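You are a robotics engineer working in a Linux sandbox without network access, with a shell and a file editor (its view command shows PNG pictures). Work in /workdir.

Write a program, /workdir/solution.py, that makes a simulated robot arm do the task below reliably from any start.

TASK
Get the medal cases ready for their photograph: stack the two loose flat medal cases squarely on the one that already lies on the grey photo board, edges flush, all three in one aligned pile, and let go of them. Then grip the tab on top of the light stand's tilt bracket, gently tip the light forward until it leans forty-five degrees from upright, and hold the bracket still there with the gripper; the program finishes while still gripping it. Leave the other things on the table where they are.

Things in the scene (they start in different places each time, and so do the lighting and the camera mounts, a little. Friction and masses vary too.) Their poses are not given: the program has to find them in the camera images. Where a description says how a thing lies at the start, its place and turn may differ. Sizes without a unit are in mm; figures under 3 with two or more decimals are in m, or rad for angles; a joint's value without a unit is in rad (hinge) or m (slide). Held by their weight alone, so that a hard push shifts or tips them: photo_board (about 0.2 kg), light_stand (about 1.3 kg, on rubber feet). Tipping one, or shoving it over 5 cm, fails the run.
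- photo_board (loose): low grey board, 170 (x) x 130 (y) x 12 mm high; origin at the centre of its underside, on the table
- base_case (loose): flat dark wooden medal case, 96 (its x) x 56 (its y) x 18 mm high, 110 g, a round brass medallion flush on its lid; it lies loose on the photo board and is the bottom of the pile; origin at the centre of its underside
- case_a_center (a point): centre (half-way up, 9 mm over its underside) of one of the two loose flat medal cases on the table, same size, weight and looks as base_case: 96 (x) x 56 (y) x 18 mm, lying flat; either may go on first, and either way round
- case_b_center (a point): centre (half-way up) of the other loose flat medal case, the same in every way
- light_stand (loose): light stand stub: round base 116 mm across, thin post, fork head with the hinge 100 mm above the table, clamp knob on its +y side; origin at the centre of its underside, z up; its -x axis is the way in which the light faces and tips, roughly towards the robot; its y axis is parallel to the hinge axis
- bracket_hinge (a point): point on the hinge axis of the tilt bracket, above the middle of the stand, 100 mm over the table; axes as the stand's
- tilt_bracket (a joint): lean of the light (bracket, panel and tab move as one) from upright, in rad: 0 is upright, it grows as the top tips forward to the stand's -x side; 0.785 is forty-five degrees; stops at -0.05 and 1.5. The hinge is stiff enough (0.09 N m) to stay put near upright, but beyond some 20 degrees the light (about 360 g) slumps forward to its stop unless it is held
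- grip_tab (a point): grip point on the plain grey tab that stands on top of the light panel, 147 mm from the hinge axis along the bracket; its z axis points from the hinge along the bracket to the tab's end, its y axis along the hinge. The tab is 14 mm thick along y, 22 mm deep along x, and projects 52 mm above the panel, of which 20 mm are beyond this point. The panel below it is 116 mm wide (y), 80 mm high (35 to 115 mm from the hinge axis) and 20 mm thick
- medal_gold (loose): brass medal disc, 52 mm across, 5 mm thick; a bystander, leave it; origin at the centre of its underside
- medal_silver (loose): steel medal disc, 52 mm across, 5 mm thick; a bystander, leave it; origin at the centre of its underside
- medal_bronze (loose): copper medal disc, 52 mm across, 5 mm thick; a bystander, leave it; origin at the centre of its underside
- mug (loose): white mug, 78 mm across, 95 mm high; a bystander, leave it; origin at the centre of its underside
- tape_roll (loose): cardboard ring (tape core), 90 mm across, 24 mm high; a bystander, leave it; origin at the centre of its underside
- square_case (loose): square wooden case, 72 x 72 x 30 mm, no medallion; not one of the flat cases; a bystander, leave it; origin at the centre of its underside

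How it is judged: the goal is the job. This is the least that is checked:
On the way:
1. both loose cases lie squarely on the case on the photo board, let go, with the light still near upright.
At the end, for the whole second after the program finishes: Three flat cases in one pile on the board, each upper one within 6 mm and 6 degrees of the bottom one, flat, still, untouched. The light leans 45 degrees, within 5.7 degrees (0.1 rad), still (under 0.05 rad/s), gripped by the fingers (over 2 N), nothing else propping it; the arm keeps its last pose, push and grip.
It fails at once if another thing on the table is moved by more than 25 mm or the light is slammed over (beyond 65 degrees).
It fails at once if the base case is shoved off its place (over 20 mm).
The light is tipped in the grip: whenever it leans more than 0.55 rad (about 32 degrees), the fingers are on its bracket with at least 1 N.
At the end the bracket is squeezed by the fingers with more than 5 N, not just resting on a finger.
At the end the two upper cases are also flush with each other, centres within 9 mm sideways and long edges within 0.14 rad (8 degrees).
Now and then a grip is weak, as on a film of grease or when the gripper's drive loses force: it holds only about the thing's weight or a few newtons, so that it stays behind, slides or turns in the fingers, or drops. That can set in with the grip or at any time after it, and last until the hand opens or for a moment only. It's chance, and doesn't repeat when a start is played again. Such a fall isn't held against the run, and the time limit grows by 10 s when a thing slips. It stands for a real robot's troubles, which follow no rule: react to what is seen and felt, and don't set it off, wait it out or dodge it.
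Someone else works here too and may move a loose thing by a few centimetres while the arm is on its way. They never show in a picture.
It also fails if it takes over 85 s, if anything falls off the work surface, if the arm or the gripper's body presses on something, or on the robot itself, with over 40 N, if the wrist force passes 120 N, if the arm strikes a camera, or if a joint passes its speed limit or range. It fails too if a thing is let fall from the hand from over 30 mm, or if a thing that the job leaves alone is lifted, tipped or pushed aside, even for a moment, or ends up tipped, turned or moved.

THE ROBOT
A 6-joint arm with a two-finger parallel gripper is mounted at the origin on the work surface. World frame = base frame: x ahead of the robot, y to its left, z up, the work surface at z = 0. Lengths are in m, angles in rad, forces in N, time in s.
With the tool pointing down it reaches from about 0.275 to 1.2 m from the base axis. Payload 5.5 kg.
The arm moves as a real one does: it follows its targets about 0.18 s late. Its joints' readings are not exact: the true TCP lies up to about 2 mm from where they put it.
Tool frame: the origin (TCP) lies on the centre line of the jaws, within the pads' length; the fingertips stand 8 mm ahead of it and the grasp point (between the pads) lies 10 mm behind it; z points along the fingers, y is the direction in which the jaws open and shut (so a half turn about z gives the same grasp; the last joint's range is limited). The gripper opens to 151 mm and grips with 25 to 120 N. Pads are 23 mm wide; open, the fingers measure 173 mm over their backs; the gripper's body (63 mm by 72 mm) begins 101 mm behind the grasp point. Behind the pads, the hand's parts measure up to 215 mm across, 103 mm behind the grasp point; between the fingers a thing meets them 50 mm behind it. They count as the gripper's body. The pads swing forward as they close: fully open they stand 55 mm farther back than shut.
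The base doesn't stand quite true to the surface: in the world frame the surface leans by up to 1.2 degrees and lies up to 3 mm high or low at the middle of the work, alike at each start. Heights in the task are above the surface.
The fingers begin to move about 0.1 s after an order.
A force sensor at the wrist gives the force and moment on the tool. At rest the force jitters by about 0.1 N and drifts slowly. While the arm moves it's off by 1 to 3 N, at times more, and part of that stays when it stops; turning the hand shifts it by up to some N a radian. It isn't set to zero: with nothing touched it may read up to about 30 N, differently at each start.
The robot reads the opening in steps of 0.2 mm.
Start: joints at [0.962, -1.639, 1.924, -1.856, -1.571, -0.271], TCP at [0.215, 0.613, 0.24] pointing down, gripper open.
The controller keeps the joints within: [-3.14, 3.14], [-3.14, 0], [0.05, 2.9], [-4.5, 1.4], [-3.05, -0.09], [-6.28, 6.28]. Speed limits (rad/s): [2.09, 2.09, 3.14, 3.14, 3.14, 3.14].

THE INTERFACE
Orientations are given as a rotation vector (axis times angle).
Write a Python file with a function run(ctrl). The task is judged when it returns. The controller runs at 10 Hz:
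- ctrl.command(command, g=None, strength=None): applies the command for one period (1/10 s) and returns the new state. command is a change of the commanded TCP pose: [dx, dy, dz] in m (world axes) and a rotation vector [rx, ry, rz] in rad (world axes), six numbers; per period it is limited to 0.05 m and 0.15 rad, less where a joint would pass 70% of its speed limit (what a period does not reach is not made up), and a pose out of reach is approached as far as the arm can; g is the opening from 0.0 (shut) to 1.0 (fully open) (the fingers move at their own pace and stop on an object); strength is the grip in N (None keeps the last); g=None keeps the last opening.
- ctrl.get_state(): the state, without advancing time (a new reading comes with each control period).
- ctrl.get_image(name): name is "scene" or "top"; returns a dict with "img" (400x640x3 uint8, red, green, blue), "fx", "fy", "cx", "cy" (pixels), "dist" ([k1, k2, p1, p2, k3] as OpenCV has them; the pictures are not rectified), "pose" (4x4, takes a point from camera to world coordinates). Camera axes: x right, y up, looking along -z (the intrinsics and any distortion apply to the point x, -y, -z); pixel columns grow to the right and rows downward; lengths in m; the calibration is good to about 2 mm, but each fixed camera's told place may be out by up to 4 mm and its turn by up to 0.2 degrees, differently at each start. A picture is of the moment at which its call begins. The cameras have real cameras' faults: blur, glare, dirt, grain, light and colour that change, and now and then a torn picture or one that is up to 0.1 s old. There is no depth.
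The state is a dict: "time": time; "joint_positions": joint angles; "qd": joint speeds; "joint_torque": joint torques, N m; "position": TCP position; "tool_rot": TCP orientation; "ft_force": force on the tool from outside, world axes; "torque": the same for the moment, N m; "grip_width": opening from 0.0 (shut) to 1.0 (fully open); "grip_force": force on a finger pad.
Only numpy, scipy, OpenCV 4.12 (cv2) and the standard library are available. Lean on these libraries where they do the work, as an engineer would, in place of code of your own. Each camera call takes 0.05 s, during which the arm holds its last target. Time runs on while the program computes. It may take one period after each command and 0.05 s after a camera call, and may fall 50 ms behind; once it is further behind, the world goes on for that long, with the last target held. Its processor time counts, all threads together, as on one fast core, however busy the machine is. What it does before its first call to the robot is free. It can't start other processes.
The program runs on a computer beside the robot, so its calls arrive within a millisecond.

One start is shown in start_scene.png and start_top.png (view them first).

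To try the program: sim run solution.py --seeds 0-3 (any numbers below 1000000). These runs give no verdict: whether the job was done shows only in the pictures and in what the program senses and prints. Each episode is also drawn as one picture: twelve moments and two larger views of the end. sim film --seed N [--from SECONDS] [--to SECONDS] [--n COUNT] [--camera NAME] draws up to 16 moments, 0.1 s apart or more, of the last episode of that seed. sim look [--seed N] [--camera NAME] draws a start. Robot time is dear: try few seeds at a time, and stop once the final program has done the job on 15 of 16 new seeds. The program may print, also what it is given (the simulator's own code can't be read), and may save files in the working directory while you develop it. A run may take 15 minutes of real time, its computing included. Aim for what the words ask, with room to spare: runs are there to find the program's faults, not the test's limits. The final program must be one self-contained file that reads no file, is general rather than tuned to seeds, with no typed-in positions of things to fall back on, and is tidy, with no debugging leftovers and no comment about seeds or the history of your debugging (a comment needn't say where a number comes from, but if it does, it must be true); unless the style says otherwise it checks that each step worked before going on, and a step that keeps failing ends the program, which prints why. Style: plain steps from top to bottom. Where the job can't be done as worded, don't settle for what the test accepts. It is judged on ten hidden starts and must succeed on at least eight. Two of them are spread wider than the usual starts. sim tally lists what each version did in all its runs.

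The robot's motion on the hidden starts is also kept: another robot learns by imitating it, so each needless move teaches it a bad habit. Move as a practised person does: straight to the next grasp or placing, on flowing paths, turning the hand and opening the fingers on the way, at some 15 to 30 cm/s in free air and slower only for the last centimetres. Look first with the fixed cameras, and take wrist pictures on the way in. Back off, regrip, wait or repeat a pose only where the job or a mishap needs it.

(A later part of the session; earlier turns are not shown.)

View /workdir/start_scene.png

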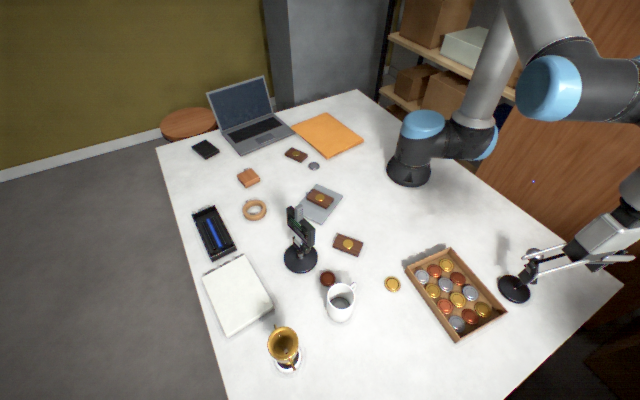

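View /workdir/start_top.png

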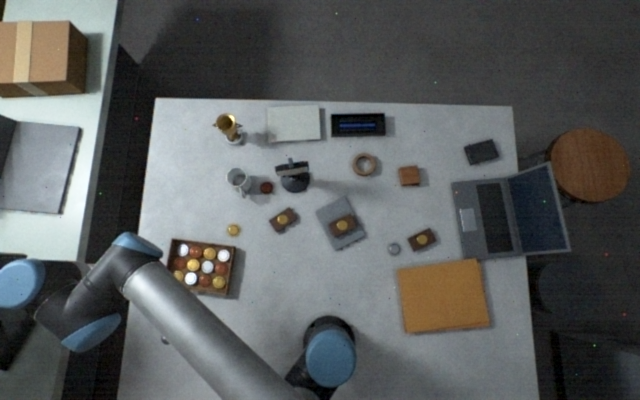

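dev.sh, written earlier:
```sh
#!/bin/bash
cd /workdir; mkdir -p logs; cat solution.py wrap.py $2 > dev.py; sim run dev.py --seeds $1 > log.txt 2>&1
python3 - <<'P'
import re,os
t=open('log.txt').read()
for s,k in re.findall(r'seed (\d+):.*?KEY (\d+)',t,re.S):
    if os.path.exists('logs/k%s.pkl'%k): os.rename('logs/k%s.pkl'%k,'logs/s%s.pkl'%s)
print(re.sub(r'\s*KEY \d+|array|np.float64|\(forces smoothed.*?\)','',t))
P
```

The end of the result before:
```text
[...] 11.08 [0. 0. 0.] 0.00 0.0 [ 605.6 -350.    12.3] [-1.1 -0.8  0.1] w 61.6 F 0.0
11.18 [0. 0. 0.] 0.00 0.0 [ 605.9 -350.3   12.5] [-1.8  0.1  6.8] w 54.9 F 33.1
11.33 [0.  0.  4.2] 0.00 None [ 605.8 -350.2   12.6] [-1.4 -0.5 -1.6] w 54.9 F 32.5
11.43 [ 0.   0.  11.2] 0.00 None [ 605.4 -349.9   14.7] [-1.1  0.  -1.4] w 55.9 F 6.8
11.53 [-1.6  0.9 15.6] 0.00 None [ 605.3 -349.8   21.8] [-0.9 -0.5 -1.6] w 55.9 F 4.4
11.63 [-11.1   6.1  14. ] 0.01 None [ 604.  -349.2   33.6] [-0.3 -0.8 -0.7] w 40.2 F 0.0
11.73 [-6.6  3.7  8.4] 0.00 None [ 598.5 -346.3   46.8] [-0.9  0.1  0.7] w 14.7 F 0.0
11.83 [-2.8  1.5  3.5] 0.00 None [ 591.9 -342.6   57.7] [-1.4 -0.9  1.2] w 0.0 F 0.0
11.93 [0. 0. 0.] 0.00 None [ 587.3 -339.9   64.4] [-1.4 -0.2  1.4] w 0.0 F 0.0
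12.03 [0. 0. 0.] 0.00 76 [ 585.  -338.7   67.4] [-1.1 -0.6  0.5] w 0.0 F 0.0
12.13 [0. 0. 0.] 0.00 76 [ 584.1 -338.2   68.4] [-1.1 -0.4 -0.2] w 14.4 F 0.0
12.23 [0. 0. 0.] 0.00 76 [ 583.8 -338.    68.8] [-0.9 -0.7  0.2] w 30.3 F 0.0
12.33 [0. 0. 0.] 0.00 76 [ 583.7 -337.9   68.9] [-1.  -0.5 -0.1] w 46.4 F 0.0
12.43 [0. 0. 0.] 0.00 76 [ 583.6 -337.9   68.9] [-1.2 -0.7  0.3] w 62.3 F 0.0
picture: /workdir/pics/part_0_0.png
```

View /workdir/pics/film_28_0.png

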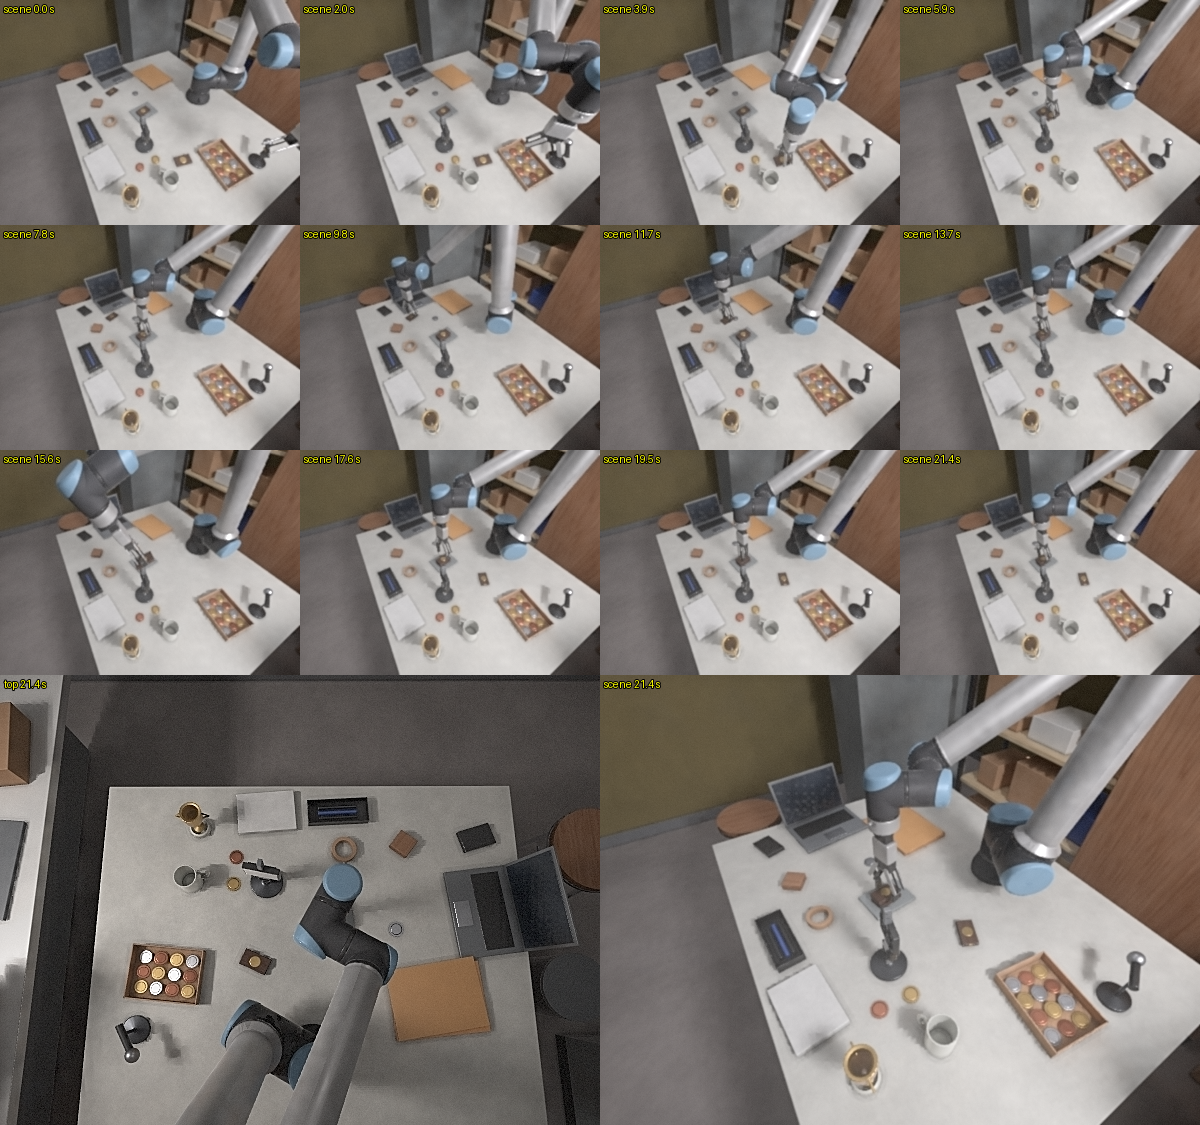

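```bash
cd /workdir; python3 - <<'E'
s=open('solution.py').read()
def rep(a,b):
    global s
    assert s.count(a)==1,(s.count(a),a)
    s=s.replace(a,b)
def between(a,b,new):
    global s
    i=s.index(a);j=s.index(b,i) if b else len(s)
    s=s[:i]+new+s[j:]
rep('''    def hide(self, solids):
        for solid in solids:
            hull = cv2.convexHull(np.round(self.project(solid)).astype(np.int32))
            cv2.fillConvexPoly(self.hidden, hull, 1)
            cv2.polylines(self.hidden, [hull], True, 1, 2)
        self.gradient[self.hidden > 0] = 0

    def shows(self, pixels):
        u, v = np.clip(np.round(pixels).astype(int), 0, np.array(self.hidden.shape[::-1]) - 1).T
        return self.hidden[v, u] == 0
''','''    def mask_of(self, solids):
        mask = np.zeros(self.grey.shape, np.uint8)
        for solid in solids:
            hull = cv2.convexHull(np.round(self.project(solid)).astype(np.int32))
            cv2.fillConvexPoly(mask, hull, 1)
            cv2.polylines(mask, [hull], True, 1, 2)
        return mask

    def hide(self, solids):
        self.hidden |= self.mask_of(solids)
        self.gradient[self.hidden > 0] = 0
''')
rep("shown = view.shows(pixels)","shown = ~masked(view.hidden, pixels)")
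rep('''class View:''','''def masked(mask, pixels):
    u, v = np.clip(np.round(pixels).astype(int), 0, np.array(mask.shape[::-1]) - 1).T
    return mask[v, u] > 0


class View:''')
between("def follow(","# --------------------------------------------------------------- the robot",'''def looks_white(view, thing):
    """Whether a thing's outline is about as bright as the table."""
    places = np.array([[above_table(x, y, 0) for x, y in work_area_cells(0.112)]])
    rim = sample(view.grey, view.project(vertices(thing.shape_of(thing.pose)))[None])
    return np.percentile(rim, 25) > 0.6 * np.median(sample(view.grey, view.project(places)))


def follow(view, thing, variants, height):
    """Bring a thing's pose up to date. A jump is believed once two pictures in a row agree on it."""
    rumour, thing.rumour = thing.rumour, None
    seen = thing.at(thing.pose if rumour is None else rumour)
    fit([view], [seen])
    if seen.shown < 0.3:
        return
    if seen.support < 0.65:
        matches = best_fits([view], search([view], thing, thing.pose + variants, height, 0.066))
        if not matches or matches[0].shown < 0.3 or matches[0].support < max(0.65, seen.support + 0.1):
            return
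        seen = matches[0]

    def agrees(pose):
        return np.linalg.norm(seen.pose[:2] - pose[:2]) < 0.004 and np.all(abs(seen.pose - pose)[2:] < 0.08)

    if rumour is not None and agrees(rumour):
        thing.pose, thing.sightings = (seen.pose + rumour) / 2, 2
    elif agrees(thing.pose):
        thing.sightings += 1
        thing.pose = thing.pose + (seen.pose - thing.pose) / thing.sightings
    else:
        thing.rumour = seen.pose


''')
rep('''        self.home = self.pos, self.rot
''','''        self.home = self.pos
''')
rep('''    def solids(self):
        hand = [s @ self.rot.T + self.pos for s in hand_solids(self.opening)]
        return hand + arm_solids(self.state["joint_positions"])
''','''    @property
    def grips_firmly(self):
        return self.state["grip_force"] > 0.5 * GRIP

    def solids(self):
        rot, pos = self.rot, self.pos
        return [s @ rot.T + pos for s in hand_solids(self.opening, self.held)] + arm_solids(self.state["joint_positions"])
''')
rep('''        self.step = np.zeros(6)
''','''        self.step = np.zeros(6)
        self.held = None        # corners of the case in the hand, in the tool frame
''')
rep('''    def ease_off(self, distance):
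        """Stop pushing: take the target back to where the hand is, and a little upwards."""
        self.command(self.pos + UP * distance)
''','''    def ease_off(self):
        """Stop pushing down: take the target back up to where the hand is."""
        self.command(np.r_[self.goal_pos[:2], self.pos[2] + 0.0003])
''')
rep('if self.state["grip_force"] > 0.6 * GRIP or','if self.grips_firmly or')
rep('''def hand_solids(opening):
    """Boxes and wedges that enclose the hand, in the tool frame."""''','''def hand_solids(opening, held=None):
    """Boxes and wedges that enclose the hand and what it holds, in the tool frame."""''')
rep('''front))
    return solids''','''front))
    return solids if held is None else solids + [held]''')
rep("for s in hand_solids(opening) + ([] if held is None else [held])])","for s in hand_solids(opening, held)])")
rep("hand_points(opening, table.held)","hand_points(opening, robot.held)")
between("class Table:","    def next_place",'''class Table:
    """Where the things are, kept up to date from the cameras."""

    def __init__(self, robot):
        self.robot = robot
        self.views = {}
        self.camera = "top"
        self.stand = self.mug = None
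        self.pile, self.loose = [], []

    def look(self, name, shots=1):
        correction = self.views[name].correction if name in self.views else np.zeros(7)
        self.views[name] = View([self.robot.ctrl.get_image(name) for _ in range(shots)], correction)
        return self.views[name]

    def look_past_arm(self, name, shots=1):
        view = self.look(name, shots)
        view.hide(self.robot.solids())
        return view

    def tall_solids(self):
        return self.stand.solids()[1:] + [cylinder(MUG_RADIUS, 0, MUG_HEIGHT) + above_table(*self.mug.pose, 0)]

    def survey(self):
        """Correct the cameras and find the stand, the mug and the three cases. Returns whether it worked."""
        views = _, scene = [self.look(name, shots=3) for name in CAMERAS]
        foot = Thing(robot_foot_shape, [], [])
        fit(views, [foot], cameras_too=True, reaches=(4, 2))

        cells = work_area_cells(0.112)
        bases = search([scene], Thing(stand_base_shape, [0, 0], [0.01] * 2), cells, 0, 0.057, count=3)
        x, y = best_fits(views, bases)[0].pose
        stand = Thing(stand_shape, np.zeros(4), [0.01, 0.01, 0.2, 0.1])
        guesses = [[x, y, yaw, lean] for yaw in np.arange(-1.2, 1.3, 0.15) for lean in (0.04, 0.16)]
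        yaw = search(views, stand, guesses, 0, 0.003)[0].pose[2]
        self.stand = best_fits(views, [stand.at([x, y, yaw, lean]) for lean in (0.02, 0.1, 0.18)])[0]

        rims = search(views, Thing(mug_rim_shape, [0, 0], [0.01] * 2), cells, MUG_HEIGHT, 0.057, count=10)
        white_rims = [rim for rim in rims if all(looks_white(view, rim) for view in views)]
        self.mug = best_fits(views, (white_rims or rims)[:3])[0]

        scene.hide(self.tall_solids())
        cases = self.find_cases(views, UPRIGHT_CASE)[:3]
        if len(cases) < 3 or min(thing.support for thing in cases + [self.stand]) < 0.45:
            return False
        cases.sort(key=lambda case: -case.pose[3])
        for case, floor in zip(cases, (BOARD_HEIGHT, 0, 0)):
            case.pose[3], case.slack = floor + CASE[2], FLAT_CASE
        scene.hidden[:] = 0
        fit(views, [foot, self.stand] + cases, cameras_too=True)
        for thing in cases + [self.stand]:
            thing.sightings = WELL_SEEN
        self.pile, self.loose = cases[:1], cases[1:]
        return True

    @staticmethod
    def find_cases(views, slack):
        """Cases at any height, picked out by the top camera and fitted in both; the likeliest first."""
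        guesses = [[x, y, yaw, 0.024, 0, 0] for x, y in work_area_cells(0.28) for yaw in CASE_YAWS]
        matches = search(views[:1], Thing(case_shape, np.zeros(6), slack), guesses, 0.024, 0.141, count=5)
        return best_fits(views, matches)

    def share_in_view(self, name, points):
        view = self.views[name]
        return 1 - masked(view.mask_of(self.robot.solids() + self.tall_solids()), view.project(points)).mean()

    def glance(self, subject):
        """Follow the stand, the top of the pile and the subject in one picture; the cameras take turns."""
        cases = self.pile[-1:] + [case for case in self.loose if case is subject]
        if not self.in_doubt():
            other = CAMERAS[self.camera == CAMERAS[0]]
            wanted = [case for case in cases if case is subject or case.sightings < 3]
            if not wanted or any(self.share_in_view(other, CUBE_GRID @ c.solids()[0]) > 0.3 for c in wanted):
                self.camera = other
        view = self.look_past_arm(self.camera)
        follow(view, self.stand, STAND_VARIANTS, 0)
        view.hide(self.tall_solids())
        for case in cases:
            follow(view, case, CASE_VARIANTS, case.pose[3])

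    def in_doubt(self):
        return any(thing.rumour is not None for thing in self.pile[-1:] + self.loose + [self.stand])

''')
rep('''FLAT_CASE = [0.01, 0.01, 0.2, 0, 0, 0]
FALLEN_CASE = [0.01, 0.01, 0.2, 0.015, 0.2, 0.2]
''','''CAMERAS = ("top", "scene")
FLAT_CASE = np.array([0.01, 0.01, 0.2, 0, 0, 0])
UPRIGHT_CASE = np.array([0.01, 0.01, 0.2, 0.015, 0, 0])
FALLEN_CASE = np.array([0.01, 0.01, 0.2, 0.015, 0.2, 0.2])
''')
between("def travel(","# --------------------------------------------------------------- the steps",'''def travel(robot, table, goal_of, give_up, subject=None, opening=None, lead_in=0.03, creep=0.0):
    """Take the hand to goal_of(), which follows the subject as the cameras see it on the way.

    The last lead_in metres go straight down, the last creep metres at a crawl.
    Returns "arrived", "touched" when the hand meets something, or "gave up".
    """
    start_rot, (goal_pos, goal_rot) = robot.goal_rot, goal_of()
    twist = turn_between(start_rot, goal_rot)
    path, share = plan_path(robot, table, goal_pos, goal_rot, opening or robot.opening, lead_in)
    along = np.r_[0, np.cumsum(np.linalg.norm(np.diff(path, axis=0), axis=1))]
    limits = speed_limits(path, along, share * np.linalg.norm(twist), creep)
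    done, speed, detour = 0.0, 0.0, np.zeros(6)
    for period in range(150):
        pos, rot = goal_of()
        behind = np.r_[pos - goal_pos, turn_between(goal_rot, rot)] - detour
        detour += np.r_[limited(behind[:3] * 0.5, 0.01), limited(behind[3:] * 0.5, 0.05)]
        unsettled = np.linalg.norm(behind[:3]) > 0.003 or np.linalg.norm(behind[3:]) > 0.05
        halt = along[-1] - lead_in if unsettled or (subject and subject.rumour is not None) else np.inf
        for _ in range(5):
            speed = min(speed + ACCELERATION * PERIOD / 5, np.interp(done, along, limits), 5 * max(halt - done, 0))
            done = min(done + speed * PERIOD / 5, along[-1])
        left, part = along[-1] - done, np.interp(done, along, share)
        clear_of_start = done > 0.06 or robot.pos[2] > 0.1
        robot.command(np.array([np.interp(done, along, column) for column in path.T]) + part * detour[:3],
                      turned(turned(start_rot, part * twist), part * detour[3:]),
                      opening if clear_of_start else None)
        if left < lead_in + 0.02 and robot.jolt[2] > 6:
            robot.ease_off()
            return "touched"
        if give_up():
            robot.brake()
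            return "gave up"
        if left == 0:
            return "arrived"
        if subject and done > 0.03 and left > 0.012 and (period % 3 == 0 or table.in_doubt()):
            table.glance(subject)
    raise Failure("the hand could not settle on its goal")


''')
between("def pick_up(","def tab_grip",'''def find_again(robot, table, case):
    """Find a case that got away: where it lay before, or else with the arm drawn out of the cameras' way."""
    case.sightings, case.rumour, before = 0, None, case.pose
    for _ in range(3):
        table.glance(case)
    if case.sightings >= 2 and np.linalg.norm(case.pose[:2] - before[:2]) < 0.008:
        return
    spot, rot = CIRCLE * 0.09 + above_table(*robot.pos[:2], CASE[2]), robot.goal_rot

    def spot_in_view():
        arm = robot.solids()
        return not any(masked(view.mask_of(arm), view.project(spot)).any() for view in table.views.values())

    for far_enough in (spot_in_view, lambda: False):
        travel(robot, table, lambda: (robot.home, rot), far_enough)
        if table.find_stray(case):
            return
    raise Failure("lost sight of a case")


def pick_up(robot, table, case, width, angle):
    """Go to the case and grip it. Returns whether it is in the fingers."""
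    on_table = case.pose[3] == CASE[2] and not np.any(case.pose[4:])
    outcome = travel(robot, table, lambda: case_grip(case.pose, width, angle), table.pile_is_askew,
                     case, width + JAW_ROOM, creep=0 if on_table else 0.008)
    if outcome == "gave up":
        return False
    robot.close()
    if abs(robot.opening - width) < 0.004:
        return True
    print("missed the case")
    robot.open(width + JAW_ROOM)
    find_again(robot, table, case)
    return False


def touch_down(robot):
    """Lower the held case the last millimetres. Returns whether it came to rest on something."""
    for _ in range(16):
        robot.command(robot.goal_pos - UP * 0.0005)
        if robot.jolt[2] > 2.5:
            robot.ease_off()
            return True
    return False


def put_on_pile(robot, table, case, width, angle):
    """Carry the gripped case to the pile, set it down and let go."""
    def goal():
        pos, rot = case_grip(table.next_place(), width, angle)
        return pos + UP * 0.0015, rot

    def dropped():
        return robot.opening < width - 0.006

    table.loose.remove(case)
    robot.held = (case.solids()[0] - robot.pos) @ robot.rot
    angle += nearest_half_turn(robot, goal()[1])
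    outcome = travel(robot, table, goal, dropped, table.pile[-1], lead_in=0.02)
    resting = outcome == "touched" or (outcome == "arrived" and touch_down(robot))
    robot.held = None
    if dropped():
        print("the case slipped from the fingers")
        robot.open(width + JAW_ROOM)
        table.loose.append(case)
        find_again(robot, table, case)
    elif resting:
        robot.open(width + JAW_ROOM)
        table.add_to_pile(table.next_place())
    else:
        raise Failure("the pile is not under the held case")


''')
between("    def add_to_pile","    def pile_is_askew",'''    def add_to_pile(self, pose, sightings=0):
        below = [(case.solids()[0], BLANK) for case in self.pile]
        self.pile.append(Thing(lambda p: case_shape(p) + below, pose, FLAT_CASE))
        self.pile[-1].sightings = sightings

    def find_stray(self, case):
        """Look all over the table for a loose case whose place is unknown. Returns whether it was found."""
        views = [self.look_past_arm(name, shots=3) for name in CAMERAS]
        for view in views:
            view.hide(self.tall_solids())
        known = [case_frame(other.pose)[0] for other in self.pile + self.loose if other is not case]
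        for found in self.find_cases(views, FALLEN_CASE):
            gaps = np.array(known) - case_frame(found.pose)[0]
            if found.support < 0.55 or np.any(np.linalg.norm(gaps * [0.3, 0.3, 1], axis=1) < 0.009):
                continue
            levels = np.array([CASE[2], BOARD_HEIGHT + CASE[2], self.next_place()[3]])
            level = levels[np.argmin(abs(levels - found.pose[3]))]
            if np.linalg.norm(found.pose[4:]) < 0.07 and abs(level - found.pose[3]) < 0.004:
                found.pose[3:], found.slack = [level, 0, 0], FLAT_CASE
                fit(views, [found])
            case.pose, case.sightings, case.rumour = found.pose, WELL_SEEN, None
            if case.pose[3] == levels[-1]:
                self.loose.remove(case)
                self.add_to_pile(case.pose, WELL_SEEN)
            return True
        return False

''')
between("def reach_for_tab",None,'''def reach_for_tab(robot, table):
    """Bring the open fingers about the tab. Returns whether they got there."""
    angle = nearest_half_turn(robot, tab_grip(table.stand.pose, 0)[1])
    return travel(robot, table, lambda: tab_grip(table.stand.pose, angle), table.pile_is_askew,
                  table.stand, TAB_THICKNESS + 2 * JAW_ROOM, lead_in=0.04) == "arrived"


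def swing_light(robot, table, lean, unloaded, needs_grip=True):
    """Swing the gripped tab about the hinge to a lean, yielding to forces that would shift the stand.

    Returns False as soon as the grip goes weak, if needs_grip.
    """
    pose = table.stand.pose
    angle = nearest_half_turn(robot, tab_grip(pose, 0)[1])
    give, rate = robot.goal_pos - tab_grip(pose, angle)[0], 0.0
    while abs(lean - pose[3]) > 1e-6:
        if needs_grip and not robot.grips_firmly:
            return False
        rate = min(rate + 0.1, 0.45, 3.5 * abs(lean - pose[3]) + 0.03)
        pose[3] += np.clip(lean - pose[3], -rate * PERIOD, rate * PERIOD)
        axes = bracket_frame(pose)[1]
        load = (robot.forces[-1] - unloaded) @ axes * [0, 1, 1]
        give += axes @ limited(np.sign(load) * np.maximum(abs(load) - 2.5, 0) * 0.00004, 0.001)
        pos, rot = tab_grip(pose, angle)
        robot.command(pos + give, rot)
    return True


def hold_at_goal(robot, table, unloaded):
    """Tip the gripped light until the cameras show it at its goal. Returns whether the grip stayed firm."""
    for _ in range(3):
        if not swing_light(robot, table, GOAL_LEAN, unloaded):
            return False
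        for _ in range(4):
            robot.command()
        views = [table.look_past_arm(name) for name in CAMERAS]
        seen = best_fits(views, [table.stand.at(table.stand.pose + [0, 0, 0, d]) for d in (0, -0.1, 0.1)])[0]
        robot.command()
        if seen.support < 0.6 or abs(seen.pose[3] - GOAL_LEAN) < 0.05:
            return robot.grips_firmly
        print("the light has shifted in the fingers")
        table.stand.pose[3] = seen.pose[3]
    raise Failure("the light does not follow the hand")


def tip_light(robot, table):
    """Grip the tab and hold the light at its goal; after a weak grip, stand it up and grip afresh.

    Returns False if the tab was not between the fingers.
    """
    for _ in range(4):
        robot.command()
        unloaded = robot.forces[-1]
        robot.close()
        if abs(robot.opening - TAB_THICKNESS) > 0.005:
            print("missed the tab")
            robot.open(TAB_THICKNESS + 2 * JAW_ROOM)
            return False
        if hold_at_goal(robot, table, unloaded):
            return True
        print("the grip on the tab is weak")
        swing_light(robot, table, min(table.stand.pose[3], SAFE_LEAN), unloaded, needs_grip=False)
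        robot.open(TAB_THICKNESS + JAW_ROOM)
    raise Failure("the fingers keep losing their grip on the tab")


def run(ctrl):
    robot = Robot(ctrl)
    table = Table(robot)
    try:
        if not any(table.survey() for _ in range(3)):
            raise Failure("could not find the three cases and the light stand")
        for _ in range(12):
            if table.pile_is_askew():
                print("the top case is not flush")
                table.loose.insert(0, table.pile.pop())
            if table.loose:
                case = min(table.loose, key=lambda c: np.linalg.norm(c.pose[:2] - robot.pos[:2]) - 100 * c.pose[3])
                width, angle = choose_grip(robot, table, case)
                if pick_up(robot, table, case, width, angle):
                    put_on_pile(robot, table, case, width, angle)
            elif reach_for_tab(robot, table) and tip_light(robot, table):
                print("done: the cases are stacked and the light is held at 45 degrees")
                return
        raise Failure("too many attempts went wrong")
    except Failure as failure:
        print("stopped:", failure)
''')
rep("SAFE_LEAN = 0.1 ","SAFE_LEAN = 0.2 ")
open('solution.py','w').write(s)
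w=open('wrap.py').read()
w=w.replace("_run, _fit, _follow, _travel, _see, _td = run, fit, follow, travel, see_held_case, touch_down","_run, _fit, _follow, _travel, _td, _bf = run, fit, follow, travel, touch_down, best_fits")
i=w.index('def see_held');j=w.index('def run(')
w=w[:i]+'''def touch_down(r):
    z = r.goal_pos[2]; o = _td(r); print('   touch', o, round((r.pos[2] - z + .0015) * 1e3, 1), 'F', round(r.jolt[2], 1)); return o
def best_fits(*a):
    o = _bf(*a)
    if o: ST['last'] = o[0]
    return o
'''+w[j:]
w=w.replace("corr=t.corrections","corr={n: v.correction for n, v in t.views.items()}")
open('wrap.py','w').write(w)
E
sed -i 's/t.corrections\[\(.[a-z]*.\)\]/t.views[\1].correction/g' t3.py; OMP_NUM_THREADS=1 python3 t3.py;  ./dev.sh 0-3
```

```text
0 [ 0.58   0.155 -0.213  0.02 ] [0.58 0.42] [0.58 0.89 0.92 0.82 0.99] [ 0.457 -0.076] [0.056 0.056] 1.38 0.086 False
1 [0.54  0.118 0.016 0.051] [0.476 0.508] [0.6  0.96 0.73 0.99 0.99] [ 0.536 -0.074] [0.056 0.056] 1.39 0.129 False
2 [0.548 0.01  0.15  0.097] [0.45  0.539] [0.53 0.88 0.67 0.88 0.96] [ 0.401 -0.238] [0.056 0.056] 1.44 0.129 False
3 [0.655 0.174 0.165 0.189] [0.445 0.383] [0.58 0.96 0.87 0.8  0.88] [ 0.525 -0.184] [0.056 0.056] 1.4 0.09 False
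4 [ 0.672 -0.033  0.375  0.183] [0.459 0.474] [0.77 0.91 0.81 0.88 0.82] [ 0.481 -0.039] [0.056 0.056] 1.44 0.091 False
5 [ 0.636 -0.017 -0.234  0.053] [0.505 0.418] [0.59 0.91 0.84 0.92 0.89] [0.466 0.002] [0.056 0.056] 1.42 0.092 False
6 [ 0.614  0.112 -0.15   0.026] [0.469 0.511] [0.82 0.93 0.73 0.9  0.88] [ 0.498 -0.147] [0.056 0.056] 1.42 0.132 False
7 [ 0.599  0.059 -0.527  0.028] [0.505 0.51 ] [0.76 0.87 0.76 0.9  0.82] [ 0.481 -0.089] [0.056 0.056] 1.45 0.089 False
8 [0.679 0.118 0.295 0.03 ] [0.527 0.356] [0.48 0.92 0.84 0.9  0.94] [ 0.415 -0.112] [0.056 0.056] 1.44 0.089 False
9 [ 0.662  0.011 -0.279  0.15 ] [0.747 0.309] [0.32 0.94 0.83 0.92 0.92] [ 0.424 -0.04 ] [0.056 0.056] 1.37 0.089 False
10 [ 0.664  0.045 -0.392  0.161] [0.444 0.463] [0.66 0.94 0.82 0.96 0.96] [ 0.431 -0.055] [0.056 0.056] 1.4 0.097 False
11 [0.627 0.041 0.45  0.035] [0.495 0.321] [0.5  0.91 0.84 0.84 0.91] [ 0.424 -0.174] [0.056 0.056] 1.72 0.107 False
12 [0.642 0.108 0.475 0.177] [0.657 0.312] [0.28 0.87 0.87 0.93 0.91] [ 0.466 -0.083] [0.056 0.056] 1.73 0.116 False
13 [0.611 0.218 0.246 0.15 ] [0.561 0.396] [0.7  0.85 0.82 0.84 0.92] [ 0.43  -0.016] [0.056 0.056] 1.74 0.112 False
14 [0.651 0.174 0.428 0.175] [0.614 0.402] [0.58 0.93 0.81 0.91 0.95] [ 0.425 -0.135] [0.056 0.056] 1.59 0.163 False
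15 [0.561 0.18  0.018 0.175] [0.448 0.475] [0.64 0.84 0.82 0.95 0.92] [ 0.459 -0.048] [0.056 0.056] 1.72 0.126 False
16 [0.64  0.119 0.188 0.06 ] [0.509 0.442] [0.59 0.89 0.76 0.99 0.94] [ 0.463 -0.021] [0.056 0.056] 1.92 0.177 False
17 [ 0.554 -0.039 -0.7    0.087] [0.572 0.344] [0.68 0.88 0.61 0.99 0.85] [ 0.502 -0.19 ] [0.056 0.056] 1.82 0.118 False
18 [0.653 0.136 0.036 0.126] [0.563 0.407] [0.57 0.86 0.76 0.99 0.93] [ 0.503 -0.063] [0.056 0.056] 1.15 0.101 False
19 [0.627 0.197 0.199 0.016] [0.528 0.41 ] [0.58 0.86 0.81 0.82 0.99] [0.496 0.06 ] [0.096 0.056] 1.17 0.063 False
[   0.117   -0.45    -0.413   -0.54    -0.086    0.339 -118.408    0.347   -0.318    0.553   -0.784    0.049    0.139 -171.912]
[ 1.308  0.994  1.116  1.188  1.462  0.844 47.104  1.324  1.104  1.256  1.082  1.41   1.182 31.887]
seed 0: ran (20.97 s, 1.02 s of it while the program computed)
  peaks : {'wrist_N': 11.52, 'joint_speed': 0.31}
  printed:
    stand [ 0.5802  0.1551 -0.213   0.019 ] mug [0.5802 0.42  ] cases [([ 0.4573, -0.0755,  0.2005]), ([0.4437, 0.3598, 2.8658]), ([ 0.5663, -0.4057,  0.3355])]
    0.0 3.87 arrived pile err [0. 0. 0.] 17 open 76
    4.17 7.07 arrived pile err [0. 0. 0.] 22 open 55
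       touch True 0.5 F 11.9
    7.77 10.22 arrived pile err [-0.8  0.2 -0.7] 4 open 76
    10.52 12.97 arrived pile err [-0.7  0.2 -0.8] 9 open 55
       touch True 1.0 F 11.3
    13.57 16.27 arrived pile err [-0.5  0.9 -1.8] 3 open 54
    done: the cases are stacked and the light is held at 45 degrees
    end 19.67 [ 0.5802  0.1543 -0.2249  0.7811] 0.77 0.8 grip 29.7 12.9
seed 1: ran (20.15 s, 0.9 s of it while the program computed)
  peaks : {'wrist_N': 12.8, 'joint_speed': 0.41}
  printed:
    stand [0.5403 0.1182 0.0149 0.0509] mug [0.4757 0.5079] cases [([ 0.5362, -0.0736,  0.9116]), ([0.383 , 0.2059, 1.4633]), ([ 0.4422, -0.3228,  0.5161])]
    0.0 4.1 arrived pile err [0. 0. 0.] 16 open 76
    4.4 6.95 arrived pile err [0. 0. 0.] 19 open 55
       touch True 0.4 F 11.3
    7.65 9.75 arrived pile err [-0.9  1.3 -0.3] 3 open 76
    10.05 12.25 arrived pile err [-0.8  1.3 -0.1] 7 open 55
       touch True 1.0 F 13.0
    12.85 15.55 arrived pile err [-1.5  1.4 -1. ] 4 open 54
    done: the cases are stacked and the light is held at 45 degrees
    end 18.85 [0.5404 0.1181 0.0116 0.7819] 0.77 0.94 grip 29.7 12.9
seed 2: ran (20.75 s, 0.85 s of it while the program computed)
  peaks : {'wrist_N': 10.96, 'joint_speed': 0.38}; upsets: ['case_a was moved 19 mm at 8.7 s']
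  printed:
    stand [0.5474 0.01   0.1495 0.095 ] mug [0.4494 0.5393] cases [([ 0.4015, -0.2373,  2.6938]), ([0.4661, 0.279 , 2.8347]), ([ 0.5893, -0.3409,  2.4968])]
    0.0 3.95 arrived pile err [0. 0. 0.] 17 open 76
    4.25 7.5 arrived pile err [0. 0. 0.] 21 open 55
       touch True 0.4 F 9.1
       8.95 scene RUMOUR [ 0.5893 -0.3409  2.4964  0.018 ] [ 0.0165 -0.0091  0.0328  0.    ] 1.0 0.95
       9.1 scene MOVED [ 0.5893 -0.3409  2.4964  0.018 ] [ 0.0166 -0.0091  0.0333  0.    ] 1.0 0.95
    8.2 10.35 arrived pile err [ 0.6  1.7 -0.9] 4 open 76
    10.65 12.75 arrived pile err [ 0.4  1.9 -1. ] 7 open 55
       touch True 0.6 F 11.6
    13.45 16.25 arrived pile err [ 1.1  1.  -1.6] 3 open 54
    done: the cases are stacked and the light is held at 45 degrees
    end 19.45 [0.5468 0.0104 0.1304 0.7596] 0.76 0.9 grip 29.4 12.9
seed 3: ran (20.91 s, 1.16 s of it while the program computed)
  peaks : {'wrist_N': 9.36, 'joint_speed': 0.47}; upsets: ['case_a was moved 25 mm at 6.6 s']
  printed:
    stand [0.6549 0.174  0.1644 0.1894] mug [0.4446 0.3826] cases [([ 0.525 , -0.184 ,  2.9001]), ([0.508 , 0.1506, 0.9749]), ([ 0.537 , -0.3917,  1.0851])]
    0.0 4.71 arrived pile err [0. 0. 0.] 19 open 76
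    5.01 7.46 arrived pile err [0. 0. 0.] 24 open 55
       touch True 0.4 F 9.3
       8.56 top RUMOUR [ 0.537  -0.3917  1.0851  0.018 ] [-0.0124  0.0222 -0.0046  0.    ] 0.55 0.96
       8.96 scene RUMOUR [ 0.537  -0.3917  1.0851  0.018 ] [-0.0135  0.0205 -0.0039  0.    ] 0.61 0.79
       9.11 scene MOVED [ 0.537  -0.3917  1.0851  0.018 ] [-0.0134  0.0205 -0.0035  0.    ] 0.64 0.81
    8.16 10.46 arrived pile err [-0.1  0.8 -1.7] 4 open 76
    10.76 12.96 arrived pile err [-0.1  1.2 -1.2] 8 open 55
       touch True 0.9 F 8.1
    13.56 16.61 arrived pile err [-0.4  1.4 -0.3] 4 open 54
    done: the cases are stacked and the light is held at 45 degrees
    end 19.61 [0.6544 0.1743 0.1472 0.7729] 0.7 0.93 grip 29.6 12.9
seed 0 drawn, picture: /workdir/pics/film_32_0.png
seed 1 drawn, picture: /workdir/pics/film_32_1.png
seed 2 drawn, picture: /workdir/pics/film_32_2.png
seed 3 drawn, picture: /workdir/pics/film_32_3.png
4 run
```

```bash
cd /workdir; python3 tr.py 2 15.6 20; python3 tr.py 3 16.6 20; python3 tr.py 1 0 5.2
```

View /workdir/pics/film_32_2.png

```text
15.60 [  0.   -0.  -14.1] 0.00 54 [527.7   6.6 288.1] [-0.3 -0.7  0.3] w 53.9 F 0.0
15.75 [-0.   0.  -9.3] 0.00 54 [528.8   9.4 268.1] [-0.4 -0.2  0.1] w 53.9 F 0.0
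15.85 [-0.   0.  -6.1] 0.00 54 [529.    9.9 258.9] [-0.4 -0.6  0.3] w 53.9 F 0.0
15.95 [-0.  0. -4.] 0.00 54 [529.1  10.1 251.4] [ 0.5 -1.1 -0. ] w 53.9 F 0.0
16.05 [-0.   0.  -2.7] 0.00 54 [529.   10.1 245.8] [-0.3 -0.9 -0. ] w 53.9 F 0.0
16.15 [-0.   0.  -1.7] 0.00 54 [529.   10.2 242. ] [-0.4 -1.2 -0.4] w 53.9 F 0.0
16.25 [-0.   0.  -0.4] 0.00 54 [529.   10.2 239.4] [-0.1 -1.1 -0.1] w 53.9 F 0.0
16.35 [0. 0. 0.] 0.00 None [529.   10.2 238. ] [ 0.2 -0.9  0.1] w 53.9 F 0.0
16.45 [0. 0. 0.] 0.00 0.0 [529.1  10.2 237.5] [-0.2 -1.  -0.1] w 53.9 F 0.0
16.55 [0. 0. 0.] 0.00 0.0 [529.1  10.2 237.3] [ 0.1 -1.  -0. ] w 39.7 F 0.0
16.65 [0. 0. 0.] 0.00 0.0 [529.1  10.2 237.2] [-0.2 -0.9  0. ] w 23.6 F 0.0
16.75 [0. 0. 0.] 0.00 0.0 [529.2  10.1 237.4] [-0.7 -0.9  3.1] w 13.2 F 29.6
16.85 [-1.4 -0.2 -0.2] 0.01 None [529.2  10.1 237.4] [ 0.4 -1.4  4.2] w 13.2 F 29.8
16.95 [-2.7 -0.4 -0.4] 0.02 None [528.5  10.  237.3] [ 0.7 -1.4  4.3] w 13.2 F 29.8
17.05 [-4.  -0.6 -0.7] 0.03 None [526.5   9.7 237. ] [ 0.6 -1.2  3.5] w 13.2 F 29.7
17.15 [-5.4 -0.8 -1.1] 0.04 None [523.4   9.2 236.4] [ 0.2 -1.4  2. ] w 13.2 F 29.5
17.25 [-6.  -0.9 -1.6] 0.05 None [519.    8.5 235.6] [ 0.9 -1.6  1.2] w 13.2 F 29.4
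17.35 [-5.9 -0.9 -1.8] 0.04 None [513.7   7.7 234.4] [ 0.5 -1.   0.4] w 13.2 F 29.4
17.45 [-5.8 -0.9 -2.1] 0.04 None [507.9   6.9 232.8] [ 0.8 -1.7 -0.7] w 13.2 F 29.3
17.55 [-5.7 -0.9 -2.4] 0.05 None [502.2   6.1 231. ] [ 0.6 -1.8  0.3] w 13.2 F 29.3
17.65 [-5.6 -0.8 -2.6] 0.04 None [496.4   5.2 228.8] [ 0.3 -2.4  0.6] w 12.9 F 29.3
17.75 [-5.5 -0.8 -2.9] 0.05 None [490.7   4.3 226.4] [-0.2 -2.5 -0.9] w 12.9 F 29.3
17.85 [-5.3 -0.8 -3.1] 0.05 None [485.2   3.5 223.8] [-0.1 -1.9  0.9] w 12.9 F 29.3
17.95 [-5.2 -0.8 -3.4] 0.04 None [479.7   2.7 220.9] [-0.3 -2.4  0.7] w 12.9 F 29.3
18.05 [-5.  -0.8 -3.6] 0.04 None [474.4   1.9 217.7] [ 0.1 -2.5  1.3] w 12.9 F 29.3
18.15 [-4.9 -0.7 -3.8] 0.05 None [469.2   1.1 214.3] [-0.  -2.4  0.1] w 12.9 F 29.3
18.25 [-4.7 -0.7 -4. ] 0.05 None [464.2   0.3 210.6] [-0. -2.  1.] w 12.9 F 29.3
18.35 [-3.5 -0.5 -3.3] 0.04 None [459.3  -0.4 206.8] [-0.4 -2.8  1.1] w 12.9 F 29.4
18.45 [-2.2 -0.3 -2.2] 0.02 None [455.2  -1.  203.2] [-2.  -2.4  2.2] w 12.9 F 29.6
18.55 [-1.4 -0.2 -1.4] 0.01 None [452.3  -1.5 200.5] [-3.7 -2.4  2.8] w 12.9 F 29.9
18.65 [-1.  -0.2 -0.9] 0.01 None [450.3  -1.9 198.5] [-3.7 -3.   4.3] w 12.9 F 29.9
18.75 [-0.7 -0.1 -0.5] 0.01 None [448.9  -2.1 197.1] [-5.4 -2.5  5.4] w 12.9 F 30.0
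18.85 [-0.4 -0.1 -0.2] 0.00 None [448.   -2.2 196.2] [-4.1 -2.5  4.2] w 12.9 F 29.8
18.95 [0. 0. 0.] 0.00 None [447.4  -2.3 195.6] [-2.5 -2.1  2.2] w 12.9 F 29.4
19.05 [0. 0. 0.] 0.00 None [447.1  -2.3 195.3] [-1.6 -2.2  1.1] w 12.9 F 29.3
19.15 [0. 0. 0.] 0.00 None [447.   -2.3 195.2] [-1.4 -2.2  1. ] w 12.9 F 29.3
19.25 [0. 0. 0.] 0.00 None [447.   -2.3 195.2] [-1.3 -2.1  0.9] w 12.9 F 29.4
19.45 [0. 0. 0.] 0.00 None [447.   -2.3 195.2] [-1.1 -2.1  1. ] w 12.9 F 29.4
16.61 [ 0.  -0.  -0.4] 0.00 54 [624.4 171.7 235.4] [ 0.4 -0.6 -0.5] w 53.9 F 0.0
16.71 [0. 0. 0.] 0.00 None [624.4 171.7 234. ] [ 0.4 -1.2 -0.3] w 53.9 F 0.0
16.81 [0. 0. 0.] 0.00 0.0 [624.4 171.7 233.5] [ 0.2 -1.  -0.6] w 53.9 F 0.0
16.91 [0. 0. 0.] 0.00 0.0 [624.4 171.7 233.2] [ 0.5 -0.7 -0.6] w 39.7 F 0.0
17.01 [0. 0. 0.] 0.00 0.0 [624.4 171.7 233.2] [ 0.2 -0.9 -0.1] w 23.6 F 0.0
17.11 [0. 0. 0.] 0.00 0.0 [624.5 171.6 233.4] [ 0.5 -1.3  3. ] w 12.9 F 30.3
17.21 [-1.3 -0.2 -0.3] 0.01 None [624.5 171.6 233.3] [ 0.8 -1.6  3.3] w 12.9 F 30.3
17.31 [-2.7 -0.5 -0.6] 0.02 None [623.8 171.4 233.1] [ 0.8 -1.3  3.6] w 12.9 F 30.4
17.41 [-4.  -0.7 -1.1] 0.03 None [621.9 171.1 232.6] [ 0.6 -1.7  3. ] w 12.9 F 30.3
17.51 [-5.2 -0.9 -1.6] 0.04 None [619.  170.6 231.9] [ 0.7 -1.8  2.7] w 12.9 F 30.3
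17.61 [-5.8 -1.  -2.1] 0.05 None [614.7 169.9 230.7] [-0.1 -1.4  3.7] w 12.9 F 30.3
17.71 [-5.7 -1.  -2.3] 0.04 None [609.6 169.  229. ] [ 0.7 -1.5  3.7] w 12.9 F 30.3
17.81 [-5.6 -1.  -2.6] 0.05 None [604.1 168.1 226.9] [-0.5 -1.6  3.3] w 12.9 F 30.2
17.91 [-5.5 -0.9 -2.8] 0.04 None [598.5 167.1 224.5] [-1.3 -2.1  2.4] w 12.9 F 30.2
18.01 [-5.3 -0.9 -3.1] 0.05 None [593.  166.1 221.9] [-0.6 -2.7  3. ] w 12.9 F 30.3
18.11 [-5.2 -0.9 -3.3] 0.05 None [587.6 165.2 219. ] [-1.6 -3.1  3. ] w 12.9 F 30.3
18.21 [-5.  -0.9 -3.5] 0.05 None [582.3 164.3 215.8] [-0.9 -2.9  4.2] w 12.9 F 30.4
18.31 [-4.9 -0.9 -3.8] 0.04 None [577.2 163.4 212.5] [-1.6 -2.1  4.5] w 12.9 F 30.4
18.41 [-4.7 -0.8 -4. ] 0.05 None [572.2 162.5 208.8] [-2.5 -2.8  4.1] w 12.9 F 30.4
18.51 [-3.6 -0.6 -3.2] 0.03 None [567.4 161.6 205.1] [-1.1 -2.9  3.6] w 12.9 F 30.3
18.61 [-2.2 -0.4 -2.1] 0.02 None [563.2 160.9 201.5] [ 0.2 -1.7  0.7] w 12.9 F 29.8
18.71 [-1.4 -0.3 -1.4] 0.01 None [560.  160.4 198.6] [ 0.7 -1.2 -1.6] w 12.9 F 29.5
18.81 [-0.9 -0.2 -1. ] 0.01 None [557.8 160.1 196.6] [ 1.9 -1.  -2.2] w 12.9 F 29.5
18.91 [-0.6 -0.1 -0.6] 0.01 None [556.5 159.9 195.3] [ 2.8 -0.9 -1.9] w 12.9 F 29.5
19.01 [-0.3 -0.  -0.3] 0.00 None [555.5 159.7 194.3] [ 2.1 -1.1 -2. ] w 12.9 F 29.5
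19.11 [0. 0. 0.] 0.00 None [555.  159.6 193.7] [ 2.2 -1.  -2. ] w 12.9 F 29.5
19.21 [0. 0. 0.] 0.00 None [554.8 159.6 193.5] [ 2.5 -1.  -2. ] w 12.9 F 29.5
19.31 [0. 0. 0.] 0.00 None [554.7 159.5 193.4] [ 2.4 -1.2 -1.9] w 12.9 F 29.6
19.41 [0. 0. 0.] 0.00 None [554.7 159.5 193.3] [ 2.1 -1.1 -1.6] w 12.9 F 29.6
19.61 [0. 0. 0.] 0.00 None [554.7 159.5 193.3] [ 2.  -1.2 -1.5] w 12.9 F 29.6
1.30 [ 1.6 -3.8 -1. ] 0.00 76 [215.6 613.  240. ] [0. 0. 0.] w 151.0 F 0.0
1.40 [  4.1 -10.1  -2.6] 0.01 76 [216.5 610.7 239.4] [ 0.2  0.7 -0.1] w 141.1 F 0.0
1.50 [  6.7 -16.4  -4.2] 0.01 76 [219.4 604.  237.7] [-0.2  0.8 -0.4] w 127.1 F 0.0
1.60 [  9.3 -22.7  -5.9] 0.01 76 [224.5 591.8 234.7] [-0.7  2.1 -1. ] w 109.8 F 0.0
1.75 [ 11.  -26.8  -7.1] 0.02 76 [234.5 567.9 228.5] [-0.5  1.4 -0.8] w 80.7 F 0.0
1.85 [ 11.1 -26.9  -7.4] 0.02 76 [242.8 548.4 223.5] [0.5 1.3 1.7] w 76.0 F 0.0
1.95 [ 11.  -26.8  -7.7] 0.02 76 [252.9 524.4 217. ] [ 1.3  1.  -0.8] w 76.0 F 0.0
2.10 [ 11.  -26.7  -8. ] 0.02 76 [266.6 490.6 207.5] [ 0.1  0.8 -0.2] w 76.0 F 0.0
2.20 [ 11.  -26.6  -8.4] 0.02 76 [275.7 469.1 201.2] [ 1.   1.3 -1.2] w 76.0 F 0.0
2.30 [ 10.9 -26.5  -8.8] 0.02 76 [285.9 444.5 193.7] [ 1.4  0.7 -0.1] w 76.0 F 0.0
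2.45 [ 10.8 -26.4  -9.4] 0.01 76 [299.5 410.7 182.7] [ 0.1 -0.2 -0. ] w 76.0 F 0.0
2.55 [ 10.7 -26.1 -10.1] 0.01 76 [308.4 389.4 175.3] [ 0.3  1.  -0.7] w 76.0 F 0.0
2.65 [ 10.6 -25.8 -11. ] 0.01 76 [318.5 365.3 166.3] [0.8 0.7 0.6] w 76.0 F 0.0
2.80 [ 10.4 -25.3 -12.2] 0.01 76 [331.8 332.3 152.8] [0.1 0.4 0.9] w 76.0 F 0.0
2.90 [ 10.1 -24.6 -13.9] 0.01 76 [340.5 311.7 143.4] [-0.1  1.   0.1] w 76.0 F 0.0
3.00 [  9.6 -23.4 -16.2] 0.01 76 [350.1 288.9 131.3] [-0.4 -0.  -0.1] w 76.0 F 0.0
3.15 [  8.6 -20.9 -19.6] 0.01 76 [362.2 258.4 112. ] [0.8 0.5 0.8] w 76.0 F 0.0
3.25 [  6.2 -15.  -22.7] 0.01 76 [369.8 241.1  97.5] [ 1.4  0.8 -0.3] w 76.0 F 0.0
3.35 [  2.4  -5.8 -20. ] 0.00 76 [376.4 225.1  78.4] [ 0.2 -1.7 -0.6] w 76.0 F 0.0
3.50 [  0.2  -0.6 -14.2] 0.00 76 [381.2 211.2  52.3] [ 0.7 -0.3 -1.1] w 76.0 F 0.0
3.60 [-0.  -0.  -9.4] 0.00 76 [382.5 207.9  39.4] [ 0.9 -0.3 -1.7] w 76.0 F 0.0
3.70 [-0.  -0.  -6.2] 0.00 76 [382.9 206.6  28.2] [ 0.6 -0.2 -1.6] w 76.0 F 0.0
3.80 [-0.  -0.  -4.1] 0.00 76 [382.9 206.1  19.9] [ 1.1  0.2 -0.9] w 76.0 F 0.0
3.90 [-0.  -0.  -2.7] 0.00 76 [382.9 206.   13.9] [ 0.2  0.3 -0.7] w 76.0 F 0.0
4.00 [-0.  -0.  -1.8] 0.00 76 [382.9 205.9   9.9] [ 0.5  0.4 -0.8] w 76.0 F 0.0
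4.10 [-0.  -0.  -0.4] 0.00 76 [382.9 205.9   7.3] [ 0.5  0.4 -1. ] w 76.0 F 0.0
4.20 [0. 0. 0.] 0.00 0.0 [382.9 205.9   5.9] [ 0.7  0.1 -0.6] w 76.0 F 0.0
4.30 [0. 0. 0.] 0.00 0.0 [382.9 205.9   5.3] [ 0.6  0.3 -0.7] w 61.6 F 0.0
4.40 [0. 0. 0.] 0.00 0.0 [383.4 205.9   5.5] [-1.9 -0.   9.9] w 54.9 F 31.5
4.50 [0.  0.  4.2] 0.00 None [383.3 206.    5.6] [ 0.9  0.4 -1.7] w 54.9 F 31.7
4.60 [ 0.   0.  11.2] 0.00 None [382.7 205.9   7.8] [ 1.   0.  -2.4] w 54.9 F 31.7
4.70 [-0.  -0.1 15.5] 0.00 None [382.7 205.8  14.8] [ 1.  -0.4 -3.1] w 54.9 F 31.7
4.80 [-1.4 -7.2 10.7] 0.01 None [382.8 205.3  26.3] [ 1.1  1.1 -1.2] w 54.9 F 31.7
4.95 [ -2.1 -17.4   9.2] 0.02 None [382.2 199.7  41.7] [ 0.5  1.1 -1.7] w 54.9 F 31.7
5.05 [ -0.6 -25.6   8.1] 0.04 None [380.9 188.8  49.9] [-0.4  1.8 -1.7] w 54.9 F 31.7
5.15 [  2.5 -29.2   6.5] 0.05 None [380.3 169.7  58. ] [ 0.3  0.9 -0.9] w 54.9 F 31.7
```

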